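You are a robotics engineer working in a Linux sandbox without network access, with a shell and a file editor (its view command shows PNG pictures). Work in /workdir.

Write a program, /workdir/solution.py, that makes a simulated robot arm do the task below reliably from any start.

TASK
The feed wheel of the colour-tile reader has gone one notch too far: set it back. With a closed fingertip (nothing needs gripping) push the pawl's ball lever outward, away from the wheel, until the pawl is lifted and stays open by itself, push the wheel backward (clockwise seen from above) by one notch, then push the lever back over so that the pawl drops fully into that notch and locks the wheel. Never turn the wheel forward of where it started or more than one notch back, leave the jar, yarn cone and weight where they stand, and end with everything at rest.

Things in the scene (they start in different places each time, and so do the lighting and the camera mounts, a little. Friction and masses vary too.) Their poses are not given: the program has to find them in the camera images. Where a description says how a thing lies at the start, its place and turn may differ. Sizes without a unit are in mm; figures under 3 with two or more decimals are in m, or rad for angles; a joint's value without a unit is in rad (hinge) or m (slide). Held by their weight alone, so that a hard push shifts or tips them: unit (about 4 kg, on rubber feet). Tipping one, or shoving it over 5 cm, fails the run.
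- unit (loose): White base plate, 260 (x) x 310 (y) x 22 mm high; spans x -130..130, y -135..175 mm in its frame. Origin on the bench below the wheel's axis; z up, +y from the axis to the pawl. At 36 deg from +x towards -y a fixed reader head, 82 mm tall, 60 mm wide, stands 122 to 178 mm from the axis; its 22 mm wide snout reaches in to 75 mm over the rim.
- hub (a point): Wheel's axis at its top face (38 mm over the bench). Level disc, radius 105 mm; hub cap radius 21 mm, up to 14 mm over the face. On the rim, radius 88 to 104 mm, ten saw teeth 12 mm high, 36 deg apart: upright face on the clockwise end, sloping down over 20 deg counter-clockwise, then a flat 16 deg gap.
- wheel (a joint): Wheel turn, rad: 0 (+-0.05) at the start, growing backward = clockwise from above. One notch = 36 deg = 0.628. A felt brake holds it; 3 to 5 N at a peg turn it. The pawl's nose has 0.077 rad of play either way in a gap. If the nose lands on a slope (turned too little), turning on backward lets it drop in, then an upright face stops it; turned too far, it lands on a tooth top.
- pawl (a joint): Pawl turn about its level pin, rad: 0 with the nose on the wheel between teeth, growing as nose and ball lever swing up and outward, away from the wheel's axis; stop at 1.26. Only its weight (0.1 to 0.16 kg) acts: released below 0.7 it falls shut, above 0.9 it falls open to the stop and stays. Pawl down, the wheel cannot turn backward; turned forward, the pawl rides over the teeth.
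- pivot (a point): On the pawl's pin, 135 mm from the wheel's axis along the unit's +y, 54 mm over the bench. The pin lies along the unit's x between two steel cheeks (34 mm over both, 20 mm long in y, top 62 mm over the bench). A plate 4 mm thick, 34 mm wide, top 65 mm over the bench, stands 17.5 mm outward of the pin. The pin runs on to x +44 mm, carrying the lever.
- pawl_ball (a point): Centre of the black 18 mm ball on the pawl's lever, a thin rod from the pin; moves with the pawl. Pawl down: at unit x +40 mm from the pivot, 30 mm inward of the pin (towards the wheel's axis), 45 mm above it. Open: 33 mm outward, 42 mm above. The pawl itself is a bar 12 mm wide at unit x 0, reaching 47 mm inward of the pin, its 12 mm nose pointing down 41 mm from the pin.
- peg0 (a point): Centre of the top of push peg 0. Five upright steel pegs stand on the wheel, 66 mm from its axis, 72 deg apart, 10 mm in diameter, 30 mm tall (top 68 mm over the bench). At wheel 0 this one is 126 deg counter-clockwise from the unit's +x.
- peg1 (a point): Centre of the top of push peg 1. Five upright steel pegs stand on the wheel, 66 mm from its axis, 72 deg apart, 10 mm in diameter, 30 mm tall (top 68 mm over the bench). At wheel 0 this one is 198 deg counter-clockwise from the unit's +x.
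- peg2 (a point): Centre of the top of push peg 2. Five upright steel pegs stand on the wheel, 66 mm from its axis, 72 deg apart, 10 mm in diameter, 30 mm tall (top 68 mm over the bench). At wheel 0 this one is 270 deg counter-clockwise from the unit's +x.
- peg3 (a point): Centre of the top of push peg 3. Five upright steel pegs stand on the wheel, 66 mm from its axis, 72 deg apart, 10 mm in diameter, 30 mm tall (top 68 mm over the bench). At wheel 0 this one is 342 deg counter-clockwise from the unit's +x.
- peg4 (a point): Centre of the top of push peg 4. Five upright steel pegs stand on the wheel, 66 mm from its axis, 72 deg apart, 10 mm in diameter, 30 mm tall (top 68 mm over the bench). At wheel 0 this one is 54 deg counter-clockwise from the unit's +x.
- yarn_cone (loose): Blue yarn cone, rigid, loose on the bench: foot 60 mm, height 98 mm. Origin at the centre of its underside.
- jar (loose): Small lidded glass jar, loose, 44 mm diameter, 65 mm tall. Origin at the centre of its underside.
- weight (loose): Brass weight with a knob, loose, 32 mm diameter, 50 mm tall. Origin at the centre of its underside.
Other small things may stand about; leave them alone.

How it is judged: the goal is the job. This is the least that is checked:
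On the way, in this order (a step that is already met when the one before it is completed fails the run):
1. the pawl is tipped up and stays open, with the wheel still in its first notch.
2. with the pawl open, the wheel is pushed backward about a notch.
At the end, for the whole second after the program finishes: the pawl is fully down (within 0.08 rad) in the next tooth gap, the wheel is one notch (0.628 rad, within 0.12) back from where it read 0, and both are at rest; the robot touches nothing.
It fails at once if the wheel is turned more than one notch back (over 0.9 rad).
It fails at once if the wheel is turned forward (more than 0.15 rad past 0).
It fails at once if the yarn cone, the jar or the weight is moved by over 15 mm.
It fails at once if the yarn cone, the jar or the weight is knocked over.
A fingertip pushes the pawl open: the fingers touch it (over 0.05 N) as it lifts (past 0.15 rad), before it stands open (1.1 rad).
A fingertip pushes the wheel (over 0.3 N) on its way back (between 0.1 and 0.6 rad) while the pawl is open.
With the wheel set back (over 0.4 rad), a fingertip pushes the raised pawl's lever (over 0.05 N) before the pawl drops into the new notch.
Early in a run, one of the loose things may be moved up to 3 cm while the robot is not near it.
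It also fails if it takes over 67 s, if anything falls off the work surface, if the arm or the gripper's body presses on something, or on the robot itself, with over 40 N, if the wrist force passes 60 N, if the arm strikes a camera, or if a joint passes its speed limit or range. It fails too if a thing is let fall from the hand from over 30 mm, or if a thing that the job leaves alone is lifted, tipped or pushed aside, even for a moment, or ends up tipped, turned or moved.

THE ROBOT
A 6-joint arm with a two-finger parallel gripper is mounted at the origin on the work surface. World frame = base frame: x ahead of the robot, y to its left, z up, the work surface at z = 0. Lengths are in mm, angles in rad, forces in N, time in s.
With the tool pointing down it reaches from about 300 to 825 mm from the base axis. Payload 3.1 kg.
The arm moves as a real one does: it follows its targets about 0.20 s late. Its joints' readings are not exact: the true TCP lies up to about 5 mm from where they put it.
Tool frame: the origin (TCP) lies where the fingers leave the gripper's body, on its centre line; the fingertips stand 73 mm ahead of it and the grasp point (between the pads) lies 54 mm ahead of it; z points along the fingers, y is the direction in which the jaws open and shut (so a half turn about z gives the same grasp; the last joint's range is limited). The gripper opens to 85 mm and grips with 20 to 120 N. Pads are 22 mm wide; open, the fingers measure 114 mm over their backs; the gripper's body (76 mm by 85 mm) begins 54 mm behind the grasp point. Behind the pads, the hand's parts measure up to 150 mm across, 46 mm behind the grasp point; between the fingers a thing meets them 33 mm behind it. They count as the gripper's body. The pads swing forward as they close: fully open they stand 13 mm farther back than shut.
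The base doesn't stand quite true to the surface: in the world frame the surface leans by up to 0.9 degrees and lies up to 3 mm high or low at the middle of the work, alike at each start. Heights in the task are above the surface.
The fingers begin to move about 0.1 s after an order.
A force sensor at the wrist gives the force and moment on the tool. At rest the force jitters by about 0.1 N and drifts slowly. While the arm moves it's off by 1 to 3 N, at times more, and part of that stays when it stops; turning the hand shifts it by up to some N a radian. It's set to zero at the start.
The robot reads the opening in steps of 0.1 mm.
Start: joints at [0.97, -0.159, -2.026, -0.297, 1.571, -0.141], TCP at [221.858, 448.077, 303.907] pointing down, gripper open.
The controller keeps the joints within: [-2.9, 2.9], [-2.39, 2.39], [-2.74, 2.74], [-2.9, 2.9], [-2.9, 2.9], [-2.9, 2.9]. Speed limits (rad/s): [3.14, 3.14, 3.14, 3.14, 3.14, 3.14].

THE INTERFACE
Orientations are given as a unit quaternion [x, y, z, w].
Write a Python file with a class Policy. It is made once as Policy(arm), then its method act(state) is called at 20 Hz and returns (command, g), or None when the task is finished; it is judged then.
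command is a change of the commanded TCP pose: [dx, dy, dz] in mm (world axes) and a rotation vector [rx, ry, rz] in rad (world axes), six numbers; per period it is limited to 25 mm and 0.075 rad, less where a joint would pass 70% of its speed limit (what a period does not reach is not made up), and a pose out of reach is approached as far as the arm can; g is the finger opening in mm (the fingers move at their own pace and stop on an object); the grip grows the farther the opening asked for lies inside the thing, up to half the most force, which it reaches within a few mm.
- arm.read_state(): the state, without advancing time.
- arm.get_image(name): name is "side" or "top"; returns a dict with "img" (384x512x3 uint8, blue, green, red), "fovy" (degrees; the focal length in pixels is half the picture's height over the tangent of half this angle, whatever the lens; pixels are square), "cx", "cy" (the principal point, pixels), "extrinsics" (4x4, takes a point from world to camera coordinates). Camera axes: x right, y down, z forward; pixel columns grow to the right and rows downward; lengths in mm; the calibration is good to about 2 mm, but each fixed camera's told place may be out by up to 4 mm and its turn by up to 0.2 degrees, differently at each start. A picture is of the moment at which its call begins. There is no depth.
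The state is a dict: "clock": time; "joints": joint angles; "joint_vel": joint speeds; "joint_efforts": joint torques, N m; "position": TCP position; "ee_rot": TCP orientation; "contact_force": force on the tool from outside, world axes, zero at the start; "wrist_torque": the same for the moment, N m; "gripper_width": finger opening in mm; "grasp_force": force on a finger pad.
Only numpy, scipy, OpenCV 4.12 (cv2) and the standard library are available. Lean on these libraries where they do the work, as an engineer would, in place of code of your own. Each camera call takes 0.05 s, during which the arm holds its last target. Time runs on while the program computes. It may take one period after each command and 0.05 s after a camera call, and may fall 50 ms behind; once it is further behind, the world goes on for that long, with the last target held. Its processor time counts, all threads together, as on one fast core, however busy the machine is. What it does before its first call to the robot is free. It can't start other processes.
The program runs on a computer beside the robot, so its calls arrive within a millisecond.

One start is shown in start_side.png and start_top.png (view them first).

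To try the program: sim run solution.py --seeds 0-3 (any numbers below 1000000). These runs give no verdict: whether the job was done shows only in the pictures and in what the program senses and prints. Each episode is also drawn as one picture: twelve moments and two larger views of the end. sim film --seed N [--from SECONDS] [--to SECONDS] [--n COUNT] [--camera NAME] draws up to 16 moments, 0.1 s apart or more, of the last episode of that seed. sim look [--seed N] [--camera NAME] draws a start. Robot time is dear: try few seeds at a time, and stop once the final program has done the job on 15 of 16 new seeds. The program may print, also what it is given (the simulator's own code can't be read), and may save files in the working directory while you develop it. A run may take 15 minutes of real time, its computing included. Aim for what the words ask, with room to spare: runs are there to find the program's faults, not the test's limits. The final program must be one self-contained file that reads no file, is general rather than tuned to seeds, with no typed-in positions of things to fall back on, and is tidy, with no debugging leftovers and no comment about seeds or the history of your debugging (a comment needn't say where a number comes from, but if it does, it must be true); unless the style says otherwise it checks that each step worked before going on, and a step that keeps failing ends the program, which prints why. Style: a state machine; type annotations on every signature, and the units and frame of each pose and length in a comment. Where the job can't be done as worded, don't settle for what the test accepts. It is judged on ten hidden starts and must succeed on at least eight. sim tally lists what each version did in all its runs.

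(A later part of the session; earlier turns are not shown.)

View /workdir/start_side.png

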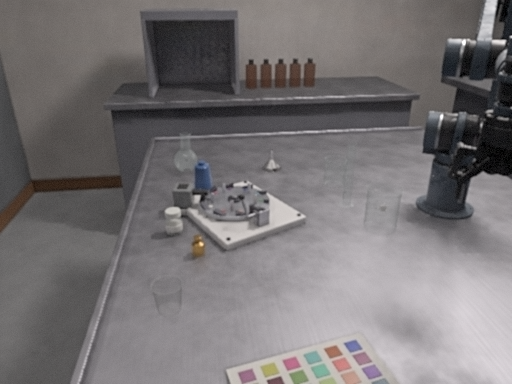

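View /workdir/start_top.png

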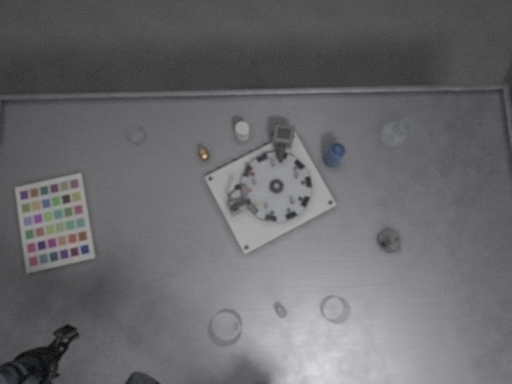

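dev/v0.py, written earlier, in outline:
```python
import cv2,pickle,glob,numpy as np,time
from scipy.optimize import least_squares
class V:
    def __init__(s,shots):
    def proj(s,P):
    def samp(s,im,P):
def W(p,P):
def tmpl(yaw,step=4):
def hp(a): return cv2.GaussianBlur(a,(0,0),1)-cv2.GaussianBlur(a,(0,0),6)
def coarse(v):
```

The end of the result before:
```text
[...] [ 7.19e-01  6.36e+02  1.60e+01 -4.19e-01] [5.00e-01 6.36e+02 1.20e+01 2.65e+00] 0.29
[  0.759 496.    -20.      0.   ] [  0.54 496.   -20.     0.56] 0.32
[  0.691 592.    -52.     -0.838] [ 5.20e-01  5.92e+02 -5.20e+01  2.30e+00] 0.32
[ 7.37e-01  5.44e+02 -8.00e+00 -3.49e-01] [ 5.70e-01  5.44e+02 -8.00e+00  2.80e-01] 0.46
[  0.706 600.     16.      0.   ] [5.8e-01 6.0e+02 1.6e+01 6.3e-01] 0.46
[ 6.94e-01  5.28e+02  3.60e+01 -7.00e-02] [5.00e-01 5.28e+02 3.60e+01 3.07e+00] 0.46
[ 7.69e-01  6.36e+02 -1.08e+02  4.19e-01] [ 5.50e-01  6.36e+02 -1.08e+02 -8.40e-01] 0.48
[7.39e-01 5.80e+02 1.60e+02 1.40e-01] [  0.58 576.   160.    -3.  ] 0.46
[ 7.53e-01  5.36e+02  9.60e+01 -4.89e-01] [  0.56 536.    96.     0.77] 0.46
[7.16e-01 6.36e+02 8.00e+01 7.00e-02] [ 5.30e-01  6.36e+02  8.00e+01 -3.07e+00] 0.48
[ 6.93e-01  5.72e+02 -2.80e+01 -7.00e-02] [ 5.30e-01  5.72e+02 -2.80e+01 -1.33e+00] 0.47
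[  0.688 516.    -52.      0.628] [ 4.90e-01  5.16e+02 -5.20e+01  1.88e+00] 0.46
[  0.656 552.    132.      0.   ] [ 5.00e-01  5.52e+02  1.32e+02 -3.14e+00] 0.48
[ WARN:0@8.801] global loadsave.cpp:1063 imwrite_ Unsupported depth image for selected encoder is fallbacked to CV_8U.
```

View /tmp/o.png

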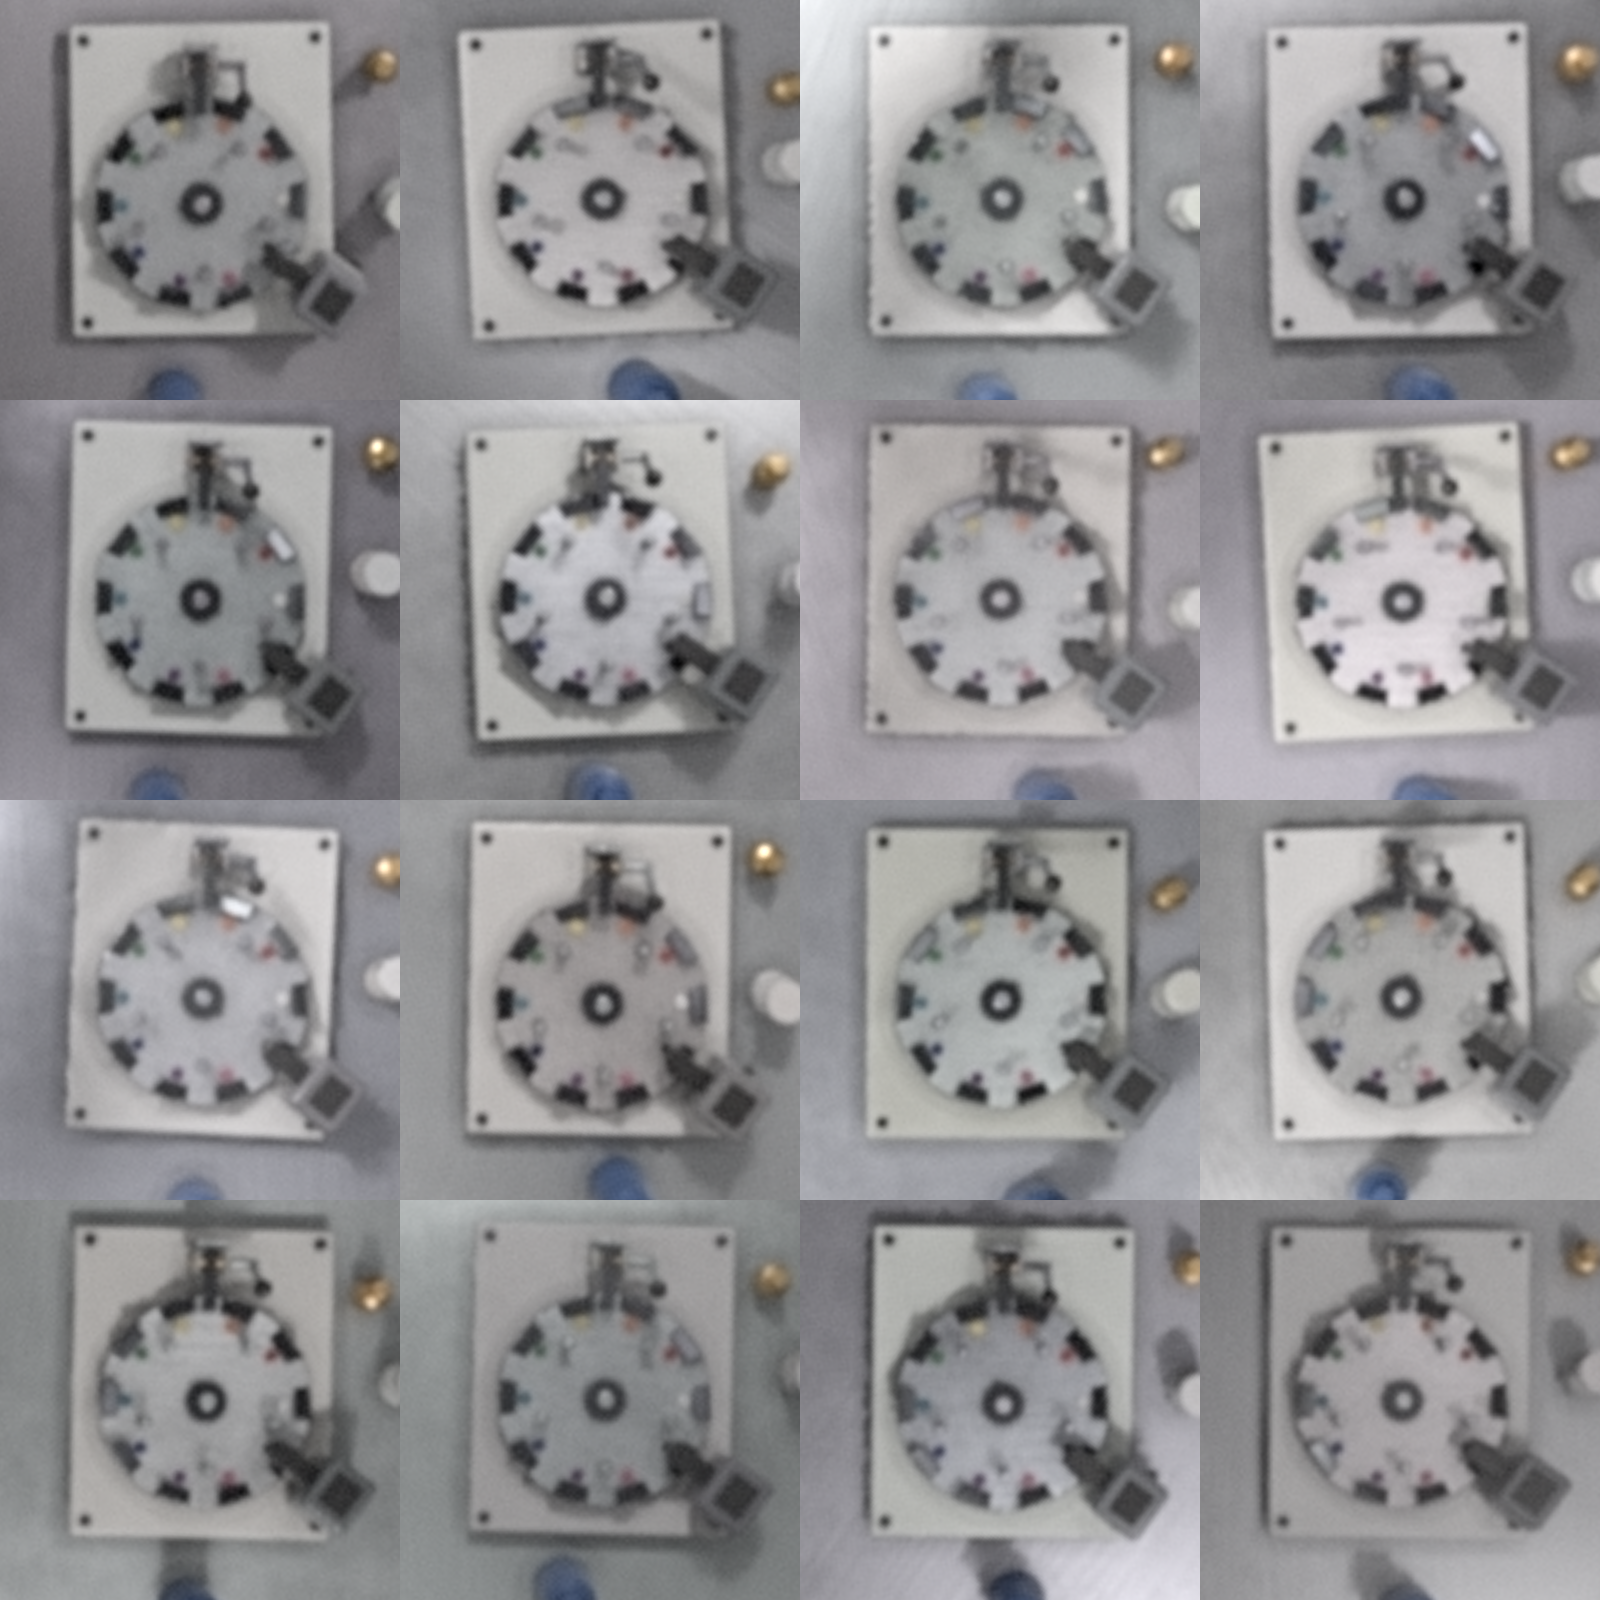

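```bash
cd /workdir; cat > dev/v1.py <<'E'
from v0 import *
np.set_printoptions(precision=2,suppress=True,linewidth=150)
S=np.array([[-116,161,23],[116,161,23],[-116,-121,23.]])
def spot(v,P,rad):
    u=v.proj(P); dog=cv2.GaussianBlur(v.g,(0,0),2.)-cv2.GaussianBlur(v.g,(0,0),1.)
    a=np.arange(-rad,rad+.01,.05);X,Y=np.meshgrid(a+u[0],a+u[1])
    from scipy.ndimage import map_coordinates
    m=map_coordinates(dog,[Y,X]);i=np.unravel_index(m.argmax(),m.shape);return np.array([X[i],Y[i]]),m.max()
PP=np.load('/workdir/data/coarse.npy');O=[];OS=[];R=[]
for d,p in zip(D,PP):
    v=V(d['top']);sv=V(d['side'])
    U=[spot(v,W(p,s),4) for s in S];u=np.array([x[0] for x in U])
    f=least_squares(lambda q:(v.proj(W(q,S))-u).ravel(),p)
    g=least_squares(lambda q:(v.proj(W(np.r_[q[:2],0,q[2]],S))-u).ravel(),p[[0,1,3]]);q=np.r_[g.x[:2],0,g.x[2]]
    U2=[spot(sv,W(q,s),4) for s in S];u2=np.array([x[0] for x in U2])
    h=least_squares(lambda q:np.r_[(v.proj(W(q,S))-u).ravel(),(sv.proj(W(q,S))-u2).ravel()],q)
    print(f.x,np.abs(f.fun).max().round(2),q,np.abs(g.fun).max().round(2),np.array([x[1] for x in U+U2]),h.x,h.fun[6:])
    O.append(ortho(v,q,38,.5));R.append(q)
np.save('/workdir/data/fine.npy',R)
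cv2.imwrite('/tmp/o.png',np.clip(np.mean(O,0)*1.5,0,255).astype(np.uint8))
E
cd dev; python3 v1.py
```

View /tmp/o.png

```text
[ 473.12 -191.56   -2.6     0.22] 0.04 [ 473.11 -191.21    0.      0.22] 0.14 [0.3  0.31 0.34 0.17 0.28 0.26] [ 471.28 -190.89    2.36    0.22] [-0.13  0.86 -0.64  0.81 -1.25 -1.96]
[ 552.03 -154.86   -4.45   -0.93] 0.06 [ 551.4  -154.49    0.     -0.93] 0.26 [0.33 0.28 0.3  0.31 0.2  0.22] [ 548.87 -153.85    4.03   -0.93] [-0.83 -0.66 -0.83  0.16 -0.53  0.39]
[492.72 120.97 -10.69   0.35] 0.08 [492.36 119.7    0.     0.35] 0.57 [0.23 0.28 0.26 0.34 0.51 0.26] [494.38 118.05  -0.44   0.35] [ 1.6   1.61  0.4   2.01  0.13 -4.04]
[637.3   15.64  -5.64  -0.4 ] 0.03 [636.28  15.42   0.    -0.4 ] 0.25 [0.28 0.3  0.3  0.44 0.38 0.26] [636.4   15.38  -0.76  -0.4 ] [ 0.18 -0.37 -0.51 -0.05  0.24  0.63]
[495.03 -18.73  -8.58  -0.03] 0.06 [494.63 -18.8    0.    -0.03] 0.45 [0.31 0.3  0.31 0.34 0.36 0.36] [497.31 -19.47  -2.72  -0.02] [ 0.26  1.31 -0.47  1.88  2.6  -3.4 ]
[594.6  -53.98  -6.66  -0.8 ] 0.1 [593.39 -53.99   0.    -0.8 ] 0.36 [0.26 0.23 0.31 0.41 0.22 0.19] [594.47 -54.37   2.84  -0.8 ] [ 0.69 -0.24  0.32  0.15  0.54  0.62]
[543.3   -6.81  -7.03  -0.36] 0.13 [542.73  -7.14   0.    -0.36] 0.44 [0.28 0.23 0.25 0.47 0.39 0.26] [542.3   -7.33   1.75  -0.36] [ 0.33 -0.38 -0.37  0.17 -0.13  0.49]
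[600.21  14.64 -10.91   0.05] 0.11 [598.75  14.07   0.     0.05] 0.57 [0.28 0.23 0.25 0.4  0.44 0.2 ] [601.01  13.62  -1.32   0.06] [ 0.94  0.04  0.12 -0.07  0.83  0.63]
[529.75  37.44  -8.63  -0.12] 0.03 [529.24  36.81   0.    -0.12] 0.42 [0.24 0.23 0.23 0.35 0.25 0.21] [528.49  37.11  -0.66  -0.12] [-0.09 -0.24 -0.66 -0.29 -0.19  0.72]
[ 636.17 -108.74   -5.82    0.4 ] 0.07 [ 635.34 -108.33    0.      0.4 ] 0.29 [0.28 0.3  0.28 0.27 0.38 0.13] [ 632.51 -108.93   -5.65    0.4 ] [ 0.14  1.03 -0.96  0.57 -2.73 -2.54]
[578.79 158.35  -8.25   0.14] 0.11 [578.05 157.09   0.     0.14] 0.44 [0.35 0.33 0.33 0.14 0.45 0.26] [576.66 156.52   4.14   0.14] [ 0.29 -0.36 -0.96  0.16 -0.26  0.44]
[536.57  96.9   -9.72  -0.46] 0.04 [535.56  95.69   0.    -0.46] 0.53 [0.28 0.24 0.28 0.34 0.41 0.28] [539.66  94.05   2.5   -0.46] [1.72 0.11 0.9  0.19 1.4  0.44]
[639.52  78.78  -9.22   0.05] 0.1 [638.1   77.94   0.     0.05] 0.46 [0.31 0.29 0.28 0.35 0.29 0.24] [638.71  77.52   2.22   0.05] [ 0.5   0.11 -0.17 -0.1   0.45  0.41]
[574.34 -27.14  -4.57  -0.09] 0.06 [573.91 -27.2    0.    -0.09] 0.26 [0.21 0.22 0.24 0.4  0.41 0.21] [571.86 -27.04   5.72  -0.09] [-0.13 -0.2  -1.07 -0.29 -0.43  0.65]
[518.69 -52.47  -4.55   0.62] 0.07 [518.58 -52.31   0.     0.62] 0.22 [0.32 0.29 0.28 0.3  0.43 0.28] [517.78 -54.02  -0.05   0.6 ] [ 1.75  2.09  0.59  1.36 -3.11 -3.74]
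[552.41 130.84  -8.86  -0.01] 0.08 [551.57 129.65   0.    -0.01] 0.46 [0.26 0.23 0.23 0.64 0.48 0.28] [550.13 129.66   1.14  -0.01] [ 0.11 -0.21 -0.85 -0.12 -0.48  0.48]
```

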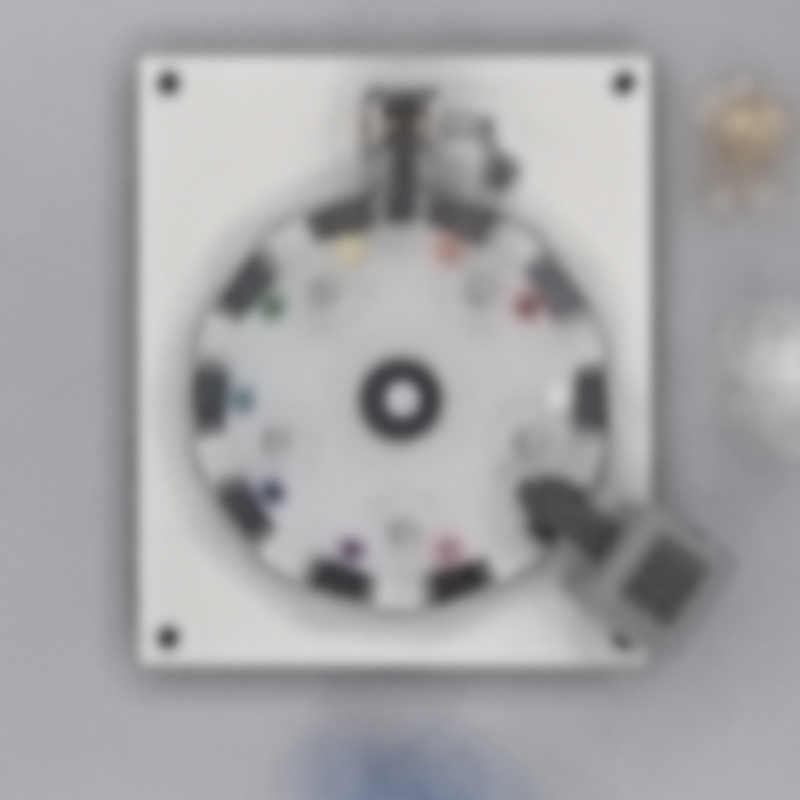

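```bash
cd /workdir; cat > dev/probe.py <<'E'
import numpy as np, pickle
from scipy.spatial.transform import Rotation as Rot
P=np.array([473.11,-191.21,0,0.22])
def W(v):
    return Rot.from_euler('z',P[3]).apply(v)+P[:3]
class Policy:
    def __init__(s,arm): s.arm=arm;s.gen=s.run();s.log=[];s.tag='';s.cum=np.zeros(3);s.im={}
    def tip(s): return s.st['position']+Rot.from_quat(s.st['ee_rot']).apply([0,0,73])
    def act(s,st):
        s.st=st
        c=next(s.gen,None)
        if c is None:
            pickle.dump((s.log,s.im),open('/workdir/data/probe.pkl','wb'));return None
        s.cum=s.cum+c[:3]
        s.log.append((s.tag,st['clock'],s.tip(),s.cum,st['contact_force'],st['wrist_torque'],st['ee_rot'],st['gripper_width'],st['joints']))
        return c,0.
    def wait(s,n):
        for _ in range(n): yield np.zeros(6)
    def move(s,g,v=300,w=8):
        d=np.r_[W(g)-s.tip(),((Rot.from_euler('z',P[3])*Rot.from_euler('x',np.pi))*Rot.from_quat(s.st['ee_rot']).inv()).as_rotvec()]
        n=int(max(8,1.6*np.linalg.norm(d[:3])/v*20));t=np.linspace(0,1,n+1)
        for k in np.diff((1-np.cos(np.pi*t))/2): yield d*k
        yield from s.wait(w)
        print(s.tag,round(s.st['clock'],2),'err',np.round(s.tip()-W(g),2))
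    def touch(s,d,dist):
        d=W(d)-P[:3];f0=s.st['contact_force']
        for i in range(int(dist/.4)):
            if (f0-s.st['contact_force'])@d>3:break
            yield np.r_[d*.4,0,0,0]
        print('touch',Rot.from_euler('z',-P[3]).apply(s.tip()-P[:3]))
        yield from s.wait(8)
    def run(s):
        s.tag='go';yield from s.move([0,-40,220],400,12)
        s.tag='down';yield from s.move([0,-40,110])
        s.im['a']=[s.arm.get_image(n) for n in('top','side')]
        yield from s.move([0,-40,52],150)
        s.tag='z';yield from s.touch([0,0,-1],25)
        z=s.tip()[2]+5
        s.tag='up';yield from s.move([0,-40,z])
        s.tag='y';yield from s.touch([0,1,0],22)
        s.tag='m';yield from s.move([0,-38,z]);yield from s.move([0,-38,z+18]);yield from s.move([-42,0,z+18]);yield from s.move([-42,0,z])
        s.tag='x';yield from s.touch([1,0,0],22)
        s.tag='m';yield from s.move([-42,0,z]);yield from s.move([-42,0,150])
E
sim run dev/probe.py --seeds 0; python3 -c "
import pickle,numpy as np
np.set_printoptions(precision=2,suppress=True,linewidth=170)
L,_=pickle.load(open('data/probe.pkl','rb'))
for i,l in enumerate(L):
    if l[0] in 'zyx' or i%2==0 and l[0]!='m': print(l[0],round(l[1],2),l[2],l[2]-L[0][2]-l[3],l[4],round(l[7],1))
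"; ls pics
```

```text
seed 0: ran (19.55 s)
  peaks (forces smoothed over 0.04 s; joint_speed as a share of its limit): {'wrist_N': 9.01, 'joint_speed': 0.34}
  printed:
    go 3.45 err [3.27 3.06 5.14]
    down 4.45 err [ 0.48 -0.25  2.17]
    down 5.55 err [-1.48  0.13 -1.52]
    touch [ -1.16950142 -39.78820518  49.63332427]
    up 7.05 err [-2.51  1.09 -4.67]
    touch [ -0.69643867 -17.96861664  52.51981014]
    m 11.0 err [-1.   -2.15  0.13]
    m 11.8 err [ 1.08  2.01 -0.62]
    m 12.6 err [1.83 0.37 1.11]
    m 13.4 err [-1.68 -0.64 -0.21]
    touch [-23.38993602  -0.17113183  53.75229059]
    m 17.35 err [ 0.2  -0.15 -0.07]
    m 18.25 err [-0.82  0.95 -2.18]
seed 0 drawn, picture: /workdir/pics/film_17_0.png
1 run
go 0.0 [219.44 444.94 225.69] [-0.2   0.51  0.  ] [0. 0. 0.] 85.4
go 0.1 [219.43 444.92 225.73] [-1.8   4.59  0.08] [-0.02 -0.04 -0.03] 85.4
go 0.2 [219.5  444.88 226.78] [-4.9  12.68  1.2 ] [-0.4   0.39 -0.36] 73.2
go 0.3 [220.77 443.44 229.71] [-8.32 23.31  4.23] [-0.25  0.44  0.65] 59.0
go 0.4 [222.53 437.82 230.32] [-12.73  33.57   4.97] [-3.37  2.21  0.28] 43.9
go 0.5 [228.81 427.17 231.17] [-14.01  42.4    5.98] [-0.29  0.6   0.27] 28.2
go 0.6 [235.76 412.92 231.92] [-15.94  51.     6.93] [-0.49  0.39  0.17] 12.2
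go 0.7 [243.2  394.8  231.86] [-18.59  58.81   7.09] [-0.41  0.31  0.16] 0.3
go 0.8 [251.9  373.39 231.93] [-21.04  66.11   7.4 ] [-0.    0.49 -0.45] 0.0
go 0.9 [261.85 348.85 231.97] [-23.19  72.71   7.7 ] [ 0.11 -0.39 -0.15] 0.0
go 1.0 [273.05 321.33 231.92] [-24.89  78.37   7.93] [ 1.16  0.23 -0.52] 0.0
go 1.1 [285.16 291.39 231.81] [-26.31  83.27   8.12] [ 1.28 -0.07 -0.15] 0.0
go 1.2 [298.12 259.31 231.6 ] [-27.37  87.25   8.21] [ 2.26  0.68 -0.23] 0.0
go 1.3 [311.78 225.46 231.33] [-28.03  90.24   8.25] [ 0.55 -0.52 -0.17] 0.0
go 1.4 [325.92 190.25 230.98] [-28.34  92.2    8.22] [ 2.03  0.77 -0.35] 0.0
go 1.5 [340.35 154.07 230.62] [-28.31  93.09   8.17] [2.73 0.19 0.07] 0.0
go 1.6 [354.15 117.18 230.11] [-28.69  92.71   7.97] [ 2.63 -0.39  0.36] 0.0
go 1.7 [365.88  80.38 226.52] [-30.77  91.4    4.67] [ 3.02 -1.09 -0.2 ] 0.0
go 1.8 [378.93  44.24 224.62] [-30.95  89.33   3.06] [ 2.37 -0.8  -0.31] 0.0
go 1.9 [392.66   8.8  224.74] [-29.74  86.1    3.45] [ 3.86 -1.91  0.09] 0.0
go 2.0 [405.71 -25.79 224.66] [-28.34  81.48   3.63] [ 3.78 -2.04  0.33] 0.0
go 2.1 [418.   -59.38 224.61] [-26.68  75.26   3.8 ] [ 3.66 -2.02  0.9 ] 0.0
go 2.2 [429.12 -92.04 224.51] [-25.06  67.02   3.91] [ 3.06 -2.79  0.24] 0.0
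go 2.3 [ 439.05 -121.74  224.35] [-23.36  58.51   3.93] [ 4.3  -1.95  0.77] 0.0
go 2.4 [ 448.49 -147.18  224.15] [-20.81  50.78   3.88] [ 4.37 -3.06 -0.59] 0.0
go 2.5 [ 456.75 -169.64  223.93] [-17.98  42.32   3.77] [ 4.05 -3.17 -0.27] 0.0
go 2.6 [ 463.78 -188.72  223.7 ] [-14.88  33.35   3.63] [ 4.25 -3.9  -0.08] 0.0
go 2.7 [ 469.46 -204.21  223.47] [-11.58  23.99   3.45] [ 4.55 -2.9  -0.51] 0.0
go 2.8 [ 474.62 -215.61  223.72] [-7.22 14.64  3.72] [ 5.03 -3.53 -0.69] 0.0
go 2.9 [ 479.37 -222.56  224.52] [-2.47  7.69  4.52] [ 4.96 -3.85  0.29] 0.0
go 3.0 [ 482.18 -225.66  224.71] [0.34 4.58 4.71] [ 4.47 -3.85  0.14] 0.0
go 3.1 [ 483.72 -226.66  224.86] [1.88 3.59 4.86] [ 4.83 -3.03  0.1 ] 0.0
go 3.2 [ 484.48 -226.99  224.98] [2.64 3.26 4.98] [ 4.51 -3.42  0.04] 0.0
go 3.3 [ 484.85 -227.12  225.05] [3.01 3.12 5.05] [ 4.57 -3.3   0.03] 0.0
go 3.4 [ 485.05 -227.18  225.11] [3.21 3.07 5.11] [ 4.47 -3.29  0.13] 0.0
down 3.5 [ 485.15 -227.2   225.14] [ 3.53  3.25 12.85] [ 4.51 -3.15  0.06] 0.0
down 3.6 [ 485.95 -227.68  225.26] [ 4.92  3.33 34.04] [ 4.05 -3.01 -0.3 ] 0.0
down 3.7 [ 488.29 -229.15  222.13] [ 8.09  2.62 59.7 ] [ 4.79 -3.64  2.65] 0.0
down 3.8 [ 487.81 -229.28  204.16] [ 8.42  3.26 70.51] [ 4.96 -3.58  1.29] 0.0
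down 3.9 [ 487.47 -229.94  179.79] [ 8.67  3.16 67.22] [ 4.89 -3.74 -0.38] 0.0
down 4.0 [ 486.52 -230.28  153.38] [ 7.95  3.03 48.51] [ 3.98 -2.89 -0.45] 0.0
down 4.1 [ 485.09 -230.55  131.98] [ 6.52  2.76 27.11] [ 4.85 -3.79 -0.83] 0.0
down 4.2 [ 484.28 -230.67  120.37] [ 5.71  2.64 15.5 ] [ 5.07 -3.69 -0.07] 0.0
down 4.3 [ 483.43 -230.72  115.26] [ 4.85  2.59 10.39] [ 4.76 -3.4   0.01] 0.0
down 4.4 [ 482.63 -230.56  112.84] [4.05 2.75 7.97] [ 4.37 -3.19  0.05] 0.0
down 4.6 [ 481.68 -230.34  111.04] [ 3.14  2.95 10.21] [ 4.74 -3.2   0.13] 0.0
down 4.7 [ 481.6  -230.37  110.25] [ 3.15  2.88 20.43] [ 4.54 -3.44  0.58] 0.0
down 4.8 [ 481.59 -230.43  106.24] [ 3.26  2.75 31.46] [ 4.46 -3.47  0.44] 0.0
down 4.9 [ 481.35 -230.36   97.03] [ 3.14  2.76 37.29] [ 4.95 -3.67  0.78] 0.0
down 5.0 [ 481.07 -230.27   84.18] [ 2.94  2.81 35.46] [ 5.15 -3.71  0.31] 0.0
down 5.1 [ 480.64 -230.1    70.49] [ 2.54  2.95 25.79] [ 3.96 -3.17 -0.76] 0.0
down 5.2 [ 480.12 -229.87   59.34] [ 2.03  3.19 14.65] [ 4.69 -3.9  -0.86] 0.0
down 5.3 [ 480.03 -229.86   53.48] [1.94 3.2  8.79] [ 4.9  -3.4  -0.42] 0.0
down 5.4 [ 480.27 -230.03   51.43] [2.17 3.02 6.73] [ 4.49 -3.06 -0.23] 0.0
down 5.5 [ 480.35 -230.1    50.67] [2.26 2.95 5.98] [ 4.51 -3.39  0.06] 0.0
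z 5.55 [ 480.36 -230.11   50.48] [2.26 2.94 6.19] [ 4.65 -3.29  0.39] 0.0
z 5.6 [ 480.38 -230.12   50.39] [2.28 2.93 6.5 ] [ 4.48 -3.29  0.39] 0.0
z 5.65 [ 480.4  -230.14   50.3 ] [2.3  2.92 6.81] [ 4.37 -3.12  0.73] 0.0
z 5.7 [ 480.42 -230.15   50.16] [2.33 2.9  7.07] [ 4.22 -3.04  1.19] 0.0
z 5.75 [ 480.47 -230.19   49.99] [2.38 2.87 7.3 ] [ 4.03 -2.91  2.1 ] 0.0
z 5.8 [ 480.54 -230.23   49.8 ] [2.45 2.83 7.51] [ 3.57 -2.5   3.22] 0.0
z 5.85 [ 480.65 -230.29   49.63] [2.56 2.76 7.34] [ 2.93 -2.14  4.69] 0.0
z 5.9 [ 480.81 -230.44   49.53] [2.71 2.62 7.24] [ 2.87 -2.45  6.28] 0.0
z 5.95 [ 480.98 -230.6    49.46] [2.88 2.45 7.17] [ 2.99 -2.32  7.21] 0.0
z 6.0 [ 481.1  -230.73   49.42] [3.   2.33 7.13] [ 2.99 -2.19  7.83] 0.0
z 6.05 [ 481.19 -230.81   49.4 ] [3.09 2.24 7.11] [ 2.77 -2.27  8.11] 0.0
z 6.1 [ 481.25 -230.88   49.4 ] [3.15 2.18 7.11] [ 2.81 -2.09  8.3 ] 0.0
z 6.15 [ 481.28 -230.9    49.38] [3.18 2.16 7.09] [ 2.82 -2.21  8.33] 0.0
z 6.2 [ 481.3  -230.93   49.39] [3.21 2.13 7.1 ] [ 2.8  -2.19  8.44] 0.0
up 6.3 [ 481.32 -230.95   49.38] [3.15 2.01 6.35] [ 2.76 -2.23  8.47] 0.0
up 6.4 [ 481.32 -230.95   49.38] [2.96 1.76 4.59] [ 2.76 -2.22  8.43] 0.0
up 6.5 [ 481.32 -230.95   49.38] [2.77 1.51 2.82] [ 2.85 -2.12  8.47] 0.0
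up 6.6 [ 481.19 -230.86   49.33] [2.56 1.5  2.04] [ 4.44 -3.16  9.28] -0.0
up 6.7 [ 480.58 -230.36   49.48] [1.96 2.   2.19] [ 6.65 -3.99  6.7 ] -0.0
up 6.8 [ 480.13 -229.93   49.55] [1.5  2.43 2.26] [ 6.34 -4.1   5.35] -0.0
up 6.9 [ 479.94 -229.72   49.6 ] [1.32 2.64 2.31] [ 6.36 -4.18  5.21] -0.0
up 7.0 [ 479.52 -229.32   49.63] [0.9  3.04 2.34] [ 6.42 -4.05  4.27] -0.0
y 7.05 [ 479.33 -229.16   49.71] [0.8  2.81 2.42] [ 6.49 -4.36  3.42] -0.0
y 7.1 [ 479.19 -229.02   49.81] [0.74 2.56 2.52] [ 6.47 -4.07  2.53] -0.0
y 7.15 [ 479.08 -228.92   49.94] [0.72 2.27 2.65] [ 6.45 -4.09  1.66] -0.0
y 7.2 [ 478.98 -228.88   50.11] [0.71 1.92 2.82] [ 5.93 -3.94  0.85] -0.0
y 7.25 [ 478.93 -228.83   50.32] [0.74 1.57 3.03] [ 5.21 -3.58  0.22] -0.0
y 7.3 [ 478.92 -228.84   50.6 ] [0.82 1.17 3.31] [ 4.72 -3.37 -0.06] -0.0
y 7.35 [ 479.15 -228.67   51.01] [1.14 0.96 3.72] [ 4.84 -3.35  0.16] 0.0
y 7.4 [ 479.5  -228.35   51.51] [1.58 0.88 4.22] [ 4.64 -3.27  0.29] 0.0
y 7.45 [ 479.81 -228.05   51.97] [1.97 0.8  4.68] [ 4.6  -3.2  -0.01] 0.0
y 7.5 [ 480.13 -227.72   52.41] [2.38 0.74 5.11] [ 4.67 -3.31  0.09] 0.0
y 7.55 [ 480.43 -227.42   52.82] [2.77 0.65 5.53] [ 4.82 -3.21  0.02] 0.0
y 7.6 [ 480.71 -227.11   53.19] [3.14 0.56 5.9 ] [ 4.67 -3.24 -0.11] 0.0
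y 7.65 [ 480.98 -226.83   53.55] [3.49 0.46 6.26] [ 4.43 -3.6  -0.04] 0.0
y 7.7 [ 480.96 -226.24   53.61] [3.56 0.66 6.32] [ 4.65 -3.24  0.06] 0.0
y 7.75 [ 480.57 -225.54   53.23] [3.26 0.96 5.94] [ 4.42 -3.22  0.02] 0.0
y 7.8 [ 480.21 -224.94   52.93] [2.99 1.17 5.64] [ 4.77 -3.12  0.05] 0.0
y 7.85 [ 479.91 -224.38   52.7 ] [2.77 1.35 5.41] [ 4.79 -3.32  0.15] 0.0
y 7.9 [ 479.64 -223.85   52.51] [2.58 1.49 5.22] [ 4.66 -3.13  0.21] 0.0
y 7.95 [ 479.39 -223.34   52.35] [2.43 1.6  5.06] [ 4.63 -3.3   0.13] 0.0
y 8.0 [ 479.18 -222.86   52.23] [2.3  1.7  4.94] [ 4.52 -3.42  0.11] 0.0
y 8.05 [ 478.98 -222.4    52.12] [2.19 1.76 4.83] [ 4.68 -3.19 -0.07] 0.0
y 8.1 [ 478.89 -222.01   52.1 ] [2.19 1.76 4.81] [ 4.73 -3.18  0.04] 0.0
y 8.15 [ 478.95 -221.72   52.29] [2.34 1.66 4.99] [ 4.55 -3.43  0.15] 0.0
y 8.2 [ 478.93 -221.38   52.36] [2.4  1.61 5.07] [ 4.59 -3.34  0.14] 0.0
y 8.25 [ 478.85 -221.     52.37] [2.41 1.6  5.07] [ 4.67 -3.56  0.16] 0.0
y 8.3 [ 478.78 -220.62   52.39] [2.43 1.59 5.1 ] [ 4.76 -3.48  0.1 ] 0.0
y 8.35 [ 478.73 -220.25   52.43] [2.46 1.57 5.13] [ 4.46 -3.66  0.33] 0.0
y 8.4 [ 478.65 -219.87   52.44] [2.47 1.56 5.15] [ 4.59 -3.52  0.25] 0.0
y 8.45 [ 478.59 -219.51   52.46] [2.5  1.53 5.17] [ 4.47 -3.4   0.24] 0.0
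y 8.5 [ 478.5  -219.11   52.47] [2.5  1.54 5.18] [ 4.72 -3.35  0.09] 0.0
y 8.55 [ 478.43 -218.73   52.48] [2.51 1.53 5.19] [ 4.68 -3.44  0.01] 0.0
y 8.6 [ 478.35 -218.35   52.49] [2.52 1.52 5.19] [ 4.71 -3.52 -0.01] 0.0
y 8.65 [ 478.27 -217.96   52.49] [2.53 1.52 5.2 ] [ 4.65 -3.75 -0.11] 0.0
y 8.7 [ 478.19 -217.57   52.5 ] [2.53 1.51 5.21] [ 4.65 -3.54  0.11] 0.0
y 8.75 [ 478.09 -217.19   52.5 ] [2.53 1.51 5.21] [ 4.8  -3.35  0.07] 0.0
y 8.8 [ 478.02 -216.8    52.51] [2.54 1.51 5.22] [ 4.78 -3.38 -0.  ] 0.0
y 8.85 [ 477.93 -216.41   52.5 ] [2.54 1.51 5.21] [ 4.55 -3.31 -0.1 ] 0.0
y 8.9 [ 477.85 -216.02   52.51] [2.54 1.5  5.22] [ 4.63 -3.5  -0.02] 0.0
y 8.95 [ 477.77 -215.64   52.52] [2.55 1.5  5.23] [ 4.33 -3.54  0.02] 0.0
y 9.0 [ 477.68 -215.25   52.52] [2.55 1.5  5.23] [ 4.59 -3.59  0.21] 0.0
y 9.05 [ 477.59 -214.85   52.51] [2.55 1.51 5.22] [ 4.45 -3.65  0.08] 0.0
y 9.1 [ 477.5  -214.47   52.51] [2.54 1.5  5.22] [ 4.47 -3.47  0.05] 0.0
y 9.15 [ 477.42 -214.08   52.52] [2.55 1.5  5.23] [ 4.72 -3.47  0.12] 0.0
y 9.2 [ 477.33 -213.69   52.53] [2.55 1.5  5.23] [ 4.68 -3.59  0.03] 0.0
y 9.25 [ 477.24 -213.28   52.52] [2.55 1.51 5.23] [ 4.5  -3.63  0.19] 0.0
y 9.3 [ 477.23 -212.8    52.52] [2.62 1.61 5.23] [ 4.65 -3.48  0.07] 0.0
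y 9.35 [ 477.14 -212.41   52.53] [2.62 1.6  5.24] [ 4.82 -3.43  0.07] 0.0
y 9.4 [ 477.05 -212.02   52.53] [2.62 1.6  5.23] [ 4.58 -3.43  0.21] 0.0
y 9.45 [ 476.96 -211.63   52.53] [2.62 1.6  5.23] [ 4.65 -3.4   0.14] 0.0
y 9.5 [ 476.87 -211.24   52.52] [2.62 1.61 5.23] [ 4.56 -3.43  0.02] 0.0
y 9.55 [ 476.78 -210.85   52.52] [2.61 1.6  5.22] [ 4.75 -3.45 -0.03] 0.0
y 9.6 [ 476.7  -210.46   52.52] [2.62 1.6  5.23] [ 4.84 -3.57  0.33] 0.0
y 9.65 [ 476.62 -210.07   52.53] [2.62 1.6  5.24] [ 4.76 -3.67  0.16] 0.0
y 9.7 [ 476.53 -209.68   52.53] [2.62 1.6  5.24] [ 4.67 -3.51  0.07] 0.0
y 9.75 [ 476.43 -209.28   52.51] [2.61 1.61 5.22] [ 4.62 -3.64  0.08] 0.0
y 9.8 [ 476.35 -208.9    52.52] [2.53 1.99 5.23] [ 4.65 -3.44  0.1 ] 0.0
y 9.85 [ 476.26 -208.51   52.52] [2.44 2.38 5.23] [ 4.72 -3.45  0.28] 0.0
y 9.9 [ 476.19 -208.15   52.52] [2.37 2.74 5.23] [ 4.49 -3.31  0.06] 0.0
y 9.95 [ 476.13 -207.88   52.51] [2.31 3.01 5.22] [ 4.61 -3.4   0.18] 0.0
y 10.0 [ 476.09 -207.72   52.52] [2.27 3.17 5.23] [ 4.64 -3.44  0.12] 0.0
y 10.05 [ 476.06 -207.61   52.52] [2.24 3.28 5.23] [ 4.56 -3.44  0.08] 0.0
y 10.1 [ 476.05 -207.55   52.53] [2.23 3.34 5.24] [ 4.62 -3.5   0.19] 0.0
y 10.15 [ 476.04 -207.5    52.53] [2.22 3.39 5.24] [ 4.64 -3.41  0.11] 0.0
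x 13.4 [ 430.44 -201.01   54.18] [2.05 2.91 5.64] [ 4.55 -3.34  0.19] 0.0
x 13.45 [ 430.42 -201.01   54.06] [1.64 2.82 5.52] [ 4.45 -3.2   0.34] 0.0
x 13.5 [ 430.42 -201.02   53.97] [1.25 2.73 5.43] [ 4.51 -3.27  0.24] 0.0
x 13.55 [ 430.37 -200.99   53.8 ] [0.81 2.67 5.26] [ 4.51 -3.18  0.26] 0.0
x 13.6 [ 430.28 -200.93   53.53] [0.33 2.64 4.99] [ 4.55 -3.31  0.11] 0.0
x 13.65 [ 430.18 -200.86   53.22] [-0.15  2.62  4.69] [ 4.52 -3.35  0.12] 0.0
x 13.7 [ 430.08 -200.8    52.89] [-0.65  2.6   4.35] [ 4.67 -3.37  0.16] 0.0
x 13.75 [ 429.97 -200.72   52.53] [-1.15  2.59  4.  ] [ 4.63 -3.26  0.25] 0.0
x 13.8 [ 429.84 -200.64   52.16] [-1.67  2.58  3.63] [ 4.56 -3.53  0.35] 0.0
x 13.85 [ 429.72 -200.56   51.79] [-2.18  2.58  3.25] [ 4.55 -3.29  0.3 ] 0.0
x 13.9 [ 429.98 -200.46   51.64] [-2.31  2.59  3.1 ] [ 4.24 -3.42 -0.06] 0.0
x 13.95 [ 430.9  -200.5    52.12] [-1.78  2.46  3.59] [ 4.16 -3.33  0.35] 0.0
x 14.0 [ 431.85 -200.55   52.61] [-1.22  2.32  4.07] [ 4.53 -3.11  0.49] 0.0
x 14.05 [ 432.69 -200.48   52.96] [-0.77  2.31  4.43] [ 4.45 -3.08  0.12] 0.0
x 14.1 [ 433.46 -200.4    53.25] [-0.39  2.3   4.72] [ 4.44 -3.15  0.46] 0.0
x 14.15 [ 434.17 -200.28   53.48] [-0.07  2.33  4.95] [ 4.5  -2.94  0.09] 0.0
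x 14.2 [ 434.81 -200.17   53.67] [0.18 2.35 5.13] [ 4.59 -3.24  0.12] 0.0
x 14.25 [ 435.41 -200.08   53.82] [0.38 2.36 5.28] [ 4.58 -3.35  0.11] 0.0
x 14.3 [ 435.96 -199.99   53.95] [0.55 2.36 5.41] [ 4.56 -3.18  0.14] 0.0
x 14.35 [ 436.49 -199.89   54.06] [0.69 2.37 5.52] [ 4.59 -3.33  0.08] 0.0
x 14.4 [ 436.99 -199.82   54.14] [0.8  2.36 5.6 ] [ 4.68 -3.57  0.02] 0.0
x 14.45 [ 437.47 -199.75   54.22] [0.89 2.33 5.68] [ 4.5  -3.33  0.01] 0.0
x 14.5 [ 437.76 -199.57   54.1 ] [0.78 2.43 5.57] [ 4.62 -3.21  0.24] 0.0
x 14.55 [ 438.02 -199.38   53.95] [0.66 2.53 5.41] [ 4.51 -3.33  0.02] 0.0
x 14.6 [ 438.38 -199.26   53.91] [0.62 2.56 5.37] [ 4.52 -3.25  0.1 ] 0.0
x 14.65 [ 438.75 -199.16   53.89] [0.6  2.58 5.35] [ 4.48 -3.46  0.07] 0.0
x 14.7 [ 439.11 -199.07   53.86] [0.57 2.58 5.32] [ 4.59 -3.34 -0.01] 0.0
x 14.75 [ 439.48 -198.96   53.84] [0.56 2.6  5.3 ] [ 4.47 -3.41  0.09] 0.0
x 14.8 [ 439.86 -198.87   53.82] [0.54 2.61 5.28] [ 4.53 -3.37  0.14] 0.0
x 14.85 [ 440.23 -198.77   53.81] [0.53 2.61 5.27] [ 4.45 -3.38  0.02] 0.0
x 14.9 [ 440.61 -198.69   53.8 ] [0.51 2.62 5.26] [ 4.41 -3.47  0.02] 0.0
x 14.95 [ 440.99 -198.59   53.79] [0.5  2.62 5.25] [ 4.46 -3.4   0.01] 0.0
x 15.0 [ 441.37 -198.5    53.78] [0.5  2.62 5.24] [ 4.41 -3.4  -0.  ] 0.0
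x 15.05 [ 441.76 -198.41   53.78] [0.5  2.63 5.24] [ 4.44 -3.47  0.27] 0.0
x 15.1 [ 442.15 -198.32   53.78] [0.49 2.63 5.24] [ 4.47 -3.14  0.28] 0.0
x 15.15 [ 442.53 -198.23   53.77] [0.48 2.63 5.23] [ 4.21 -3.23  0.1 ] 0.0
x 15.2 [ 442.92 -198.14   53.76] [0.48 2.64 5.23] [ 4.46 -3.47  0.14] 0.0
x 15.25 [ 443.31 -198.06   53.76] [0.48 2.63 5.23] [ 4.53 -3.25  0.17] 0.0
x 15.3 [ 443.7  -197.97   53.76] [0.48 2.64 5.22] [ 4.48 -3.4   0.05] 0.0
x 15.35 [ 444.09 -197.89   53.77] [0.48 2.63 5.23] [ 4.56 -3.5   0.02] 0.0
x 15.4 [ 444.47 -197.79   53.75] [0.47 2.64 5.22] [ 4.49 -3.41  0.17] 0.0
x 15.45 [ 444.86 -197.71   53.75] [0.47 2.64 5.22] [ 4.63 -3.22  0.18] 0.0
x 15.5 [ 445.25 -197.62   53.76] [0.47 2.63 5.22] [ 4.52 -3.47  0.19] 0.0
x 15.55 [ 445.65 -197.53   53.76] [0.47 2.63 5.22] [ 4.43 -3.6  -0.06] 0.0
x 15.6 [ 446.03 -197.45   53.76] [0.46 2.63 5.22] [ 4.65 -3.59  0.15] 0.0
x 15.65 [ 446.42 -197.36   53.75] [0.47 2.63 5.22] [ 4.8  -3.58 -0.01] 0.0
x 15.7 [ 446.8  -197.26   53.74] [0.46 2.65 5.2 ] [ 4.62 -3.29  0.15] 0.0
x 15.75 [ 447.2  -197.18   53.75] [0.47 2.64 5.21] [ 4.82 -3.39  0.05] 0.0
x 15.8 [ 447.59 -197.09   53.75] [0.47 2.64 5.21] [ 4.59 -3.18  0.04] 0.0
x 15.85 [ 447.97 -197.01   53.75] [0.46 2.64 5.21] [ 4.53 -3.25  0.1 ] 0.0
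x 15.9 [ 448.37 -196.92   53.75] [0.47 2.63 5.22] [ 4.59 -3.26  0.03] 0.0
x 15.95 [ 448.76 -196.83   53.75] [0.46 2.63 5.21] [ 4.55 -3.12  0.07] 0.0
x 16.0 [ 449.15 -196.75   53.75] [0.46 2.63 5.21] [ 4.53 -3.24  0.24] 0.0
x 16.05 [ 449.54 -196.66   53.74] [0.46 2.64 5.21] [ 4.52 -3.43  0.11] 0.0
x 16.1 [ 449.94 -196.57   53.76] [0.47 2.64 5.22] [ 4.71 -3.26  0.16] 0.0
x 16.15 [ 450.32 -196.48   53.75] [0.86 2.72 5.22] [ 4.6  -3.31 -0.02] 0.0
x 16.2 [ 450.71 -196.4    53.74] [1.24 2.81 5.2 ] [ 4.54 -3.44 -0.06] 0.0
x 16.25 [ 451.07 -196.32   53.75] [1.6  2.89 5.22] [ 4.63 -3.43  0.13] 0.0
x 16.3 [ 451.33 -196.27   53.77] [1.86 2.94 5.23] [ 4.59 -3.45  0.08] 0.0
x 16.35 [ 451.49 -196.22   53.75] [2.02 2.99 5.21] [ 4.48 -3.37  0.2 ] 0.0
x 16.4 [ 451.61 -196.19   53.75] [2.14 3.01 5.22] [ 4.32 -3.42  0.17] 0.0
x 16.45 [ 451.67 -196.17   53.75] [2.21 3.04 5.21] [ 4.4  -3.35  0.1 ] 0.0
x 16.5 [ 451.71 -196.17   53.75] [2.24 3.03 5.21] [ 4.51 -3.29  0.1 ] 0.0
film_17_0.png
```

View /workdir/pics/film_17_0.png

```bash
cd /workdir; sim film --seed 0 --from 4.4 --to 10 --n 4 --camera side;  python3 -c "
import pickle,numpy as np,cv2
L,I=pickle.load(open('data/probe.pkl','rb'))
t,s=[x['img'] for x in I['a']]
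cv2.imwrite('/tmp/a.png',np.hstack([cv2.resize(s[70:230,210:370],None,fx=5,fy=5,interpolation=cv2.INTER_CUBIC),cv2.resize(t[160:320,250:410],None,fx=5,fy=5,interpolation=cv2.INTER_CUBIC)]))"
```

View /tmp/a.png

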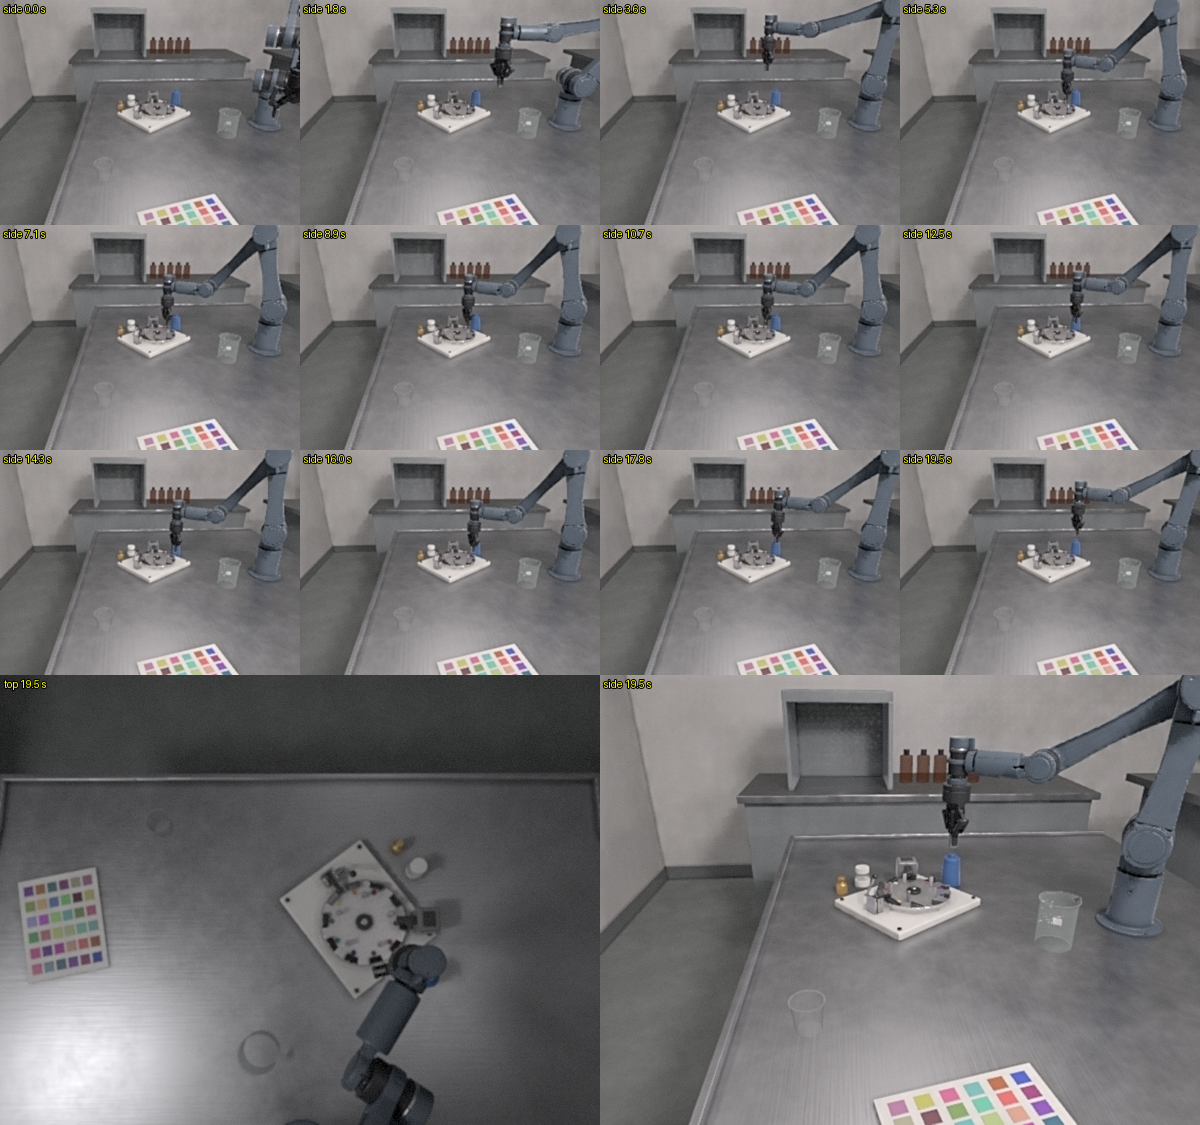

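```text
picture: /workdir/pics/part_0_0.png
```

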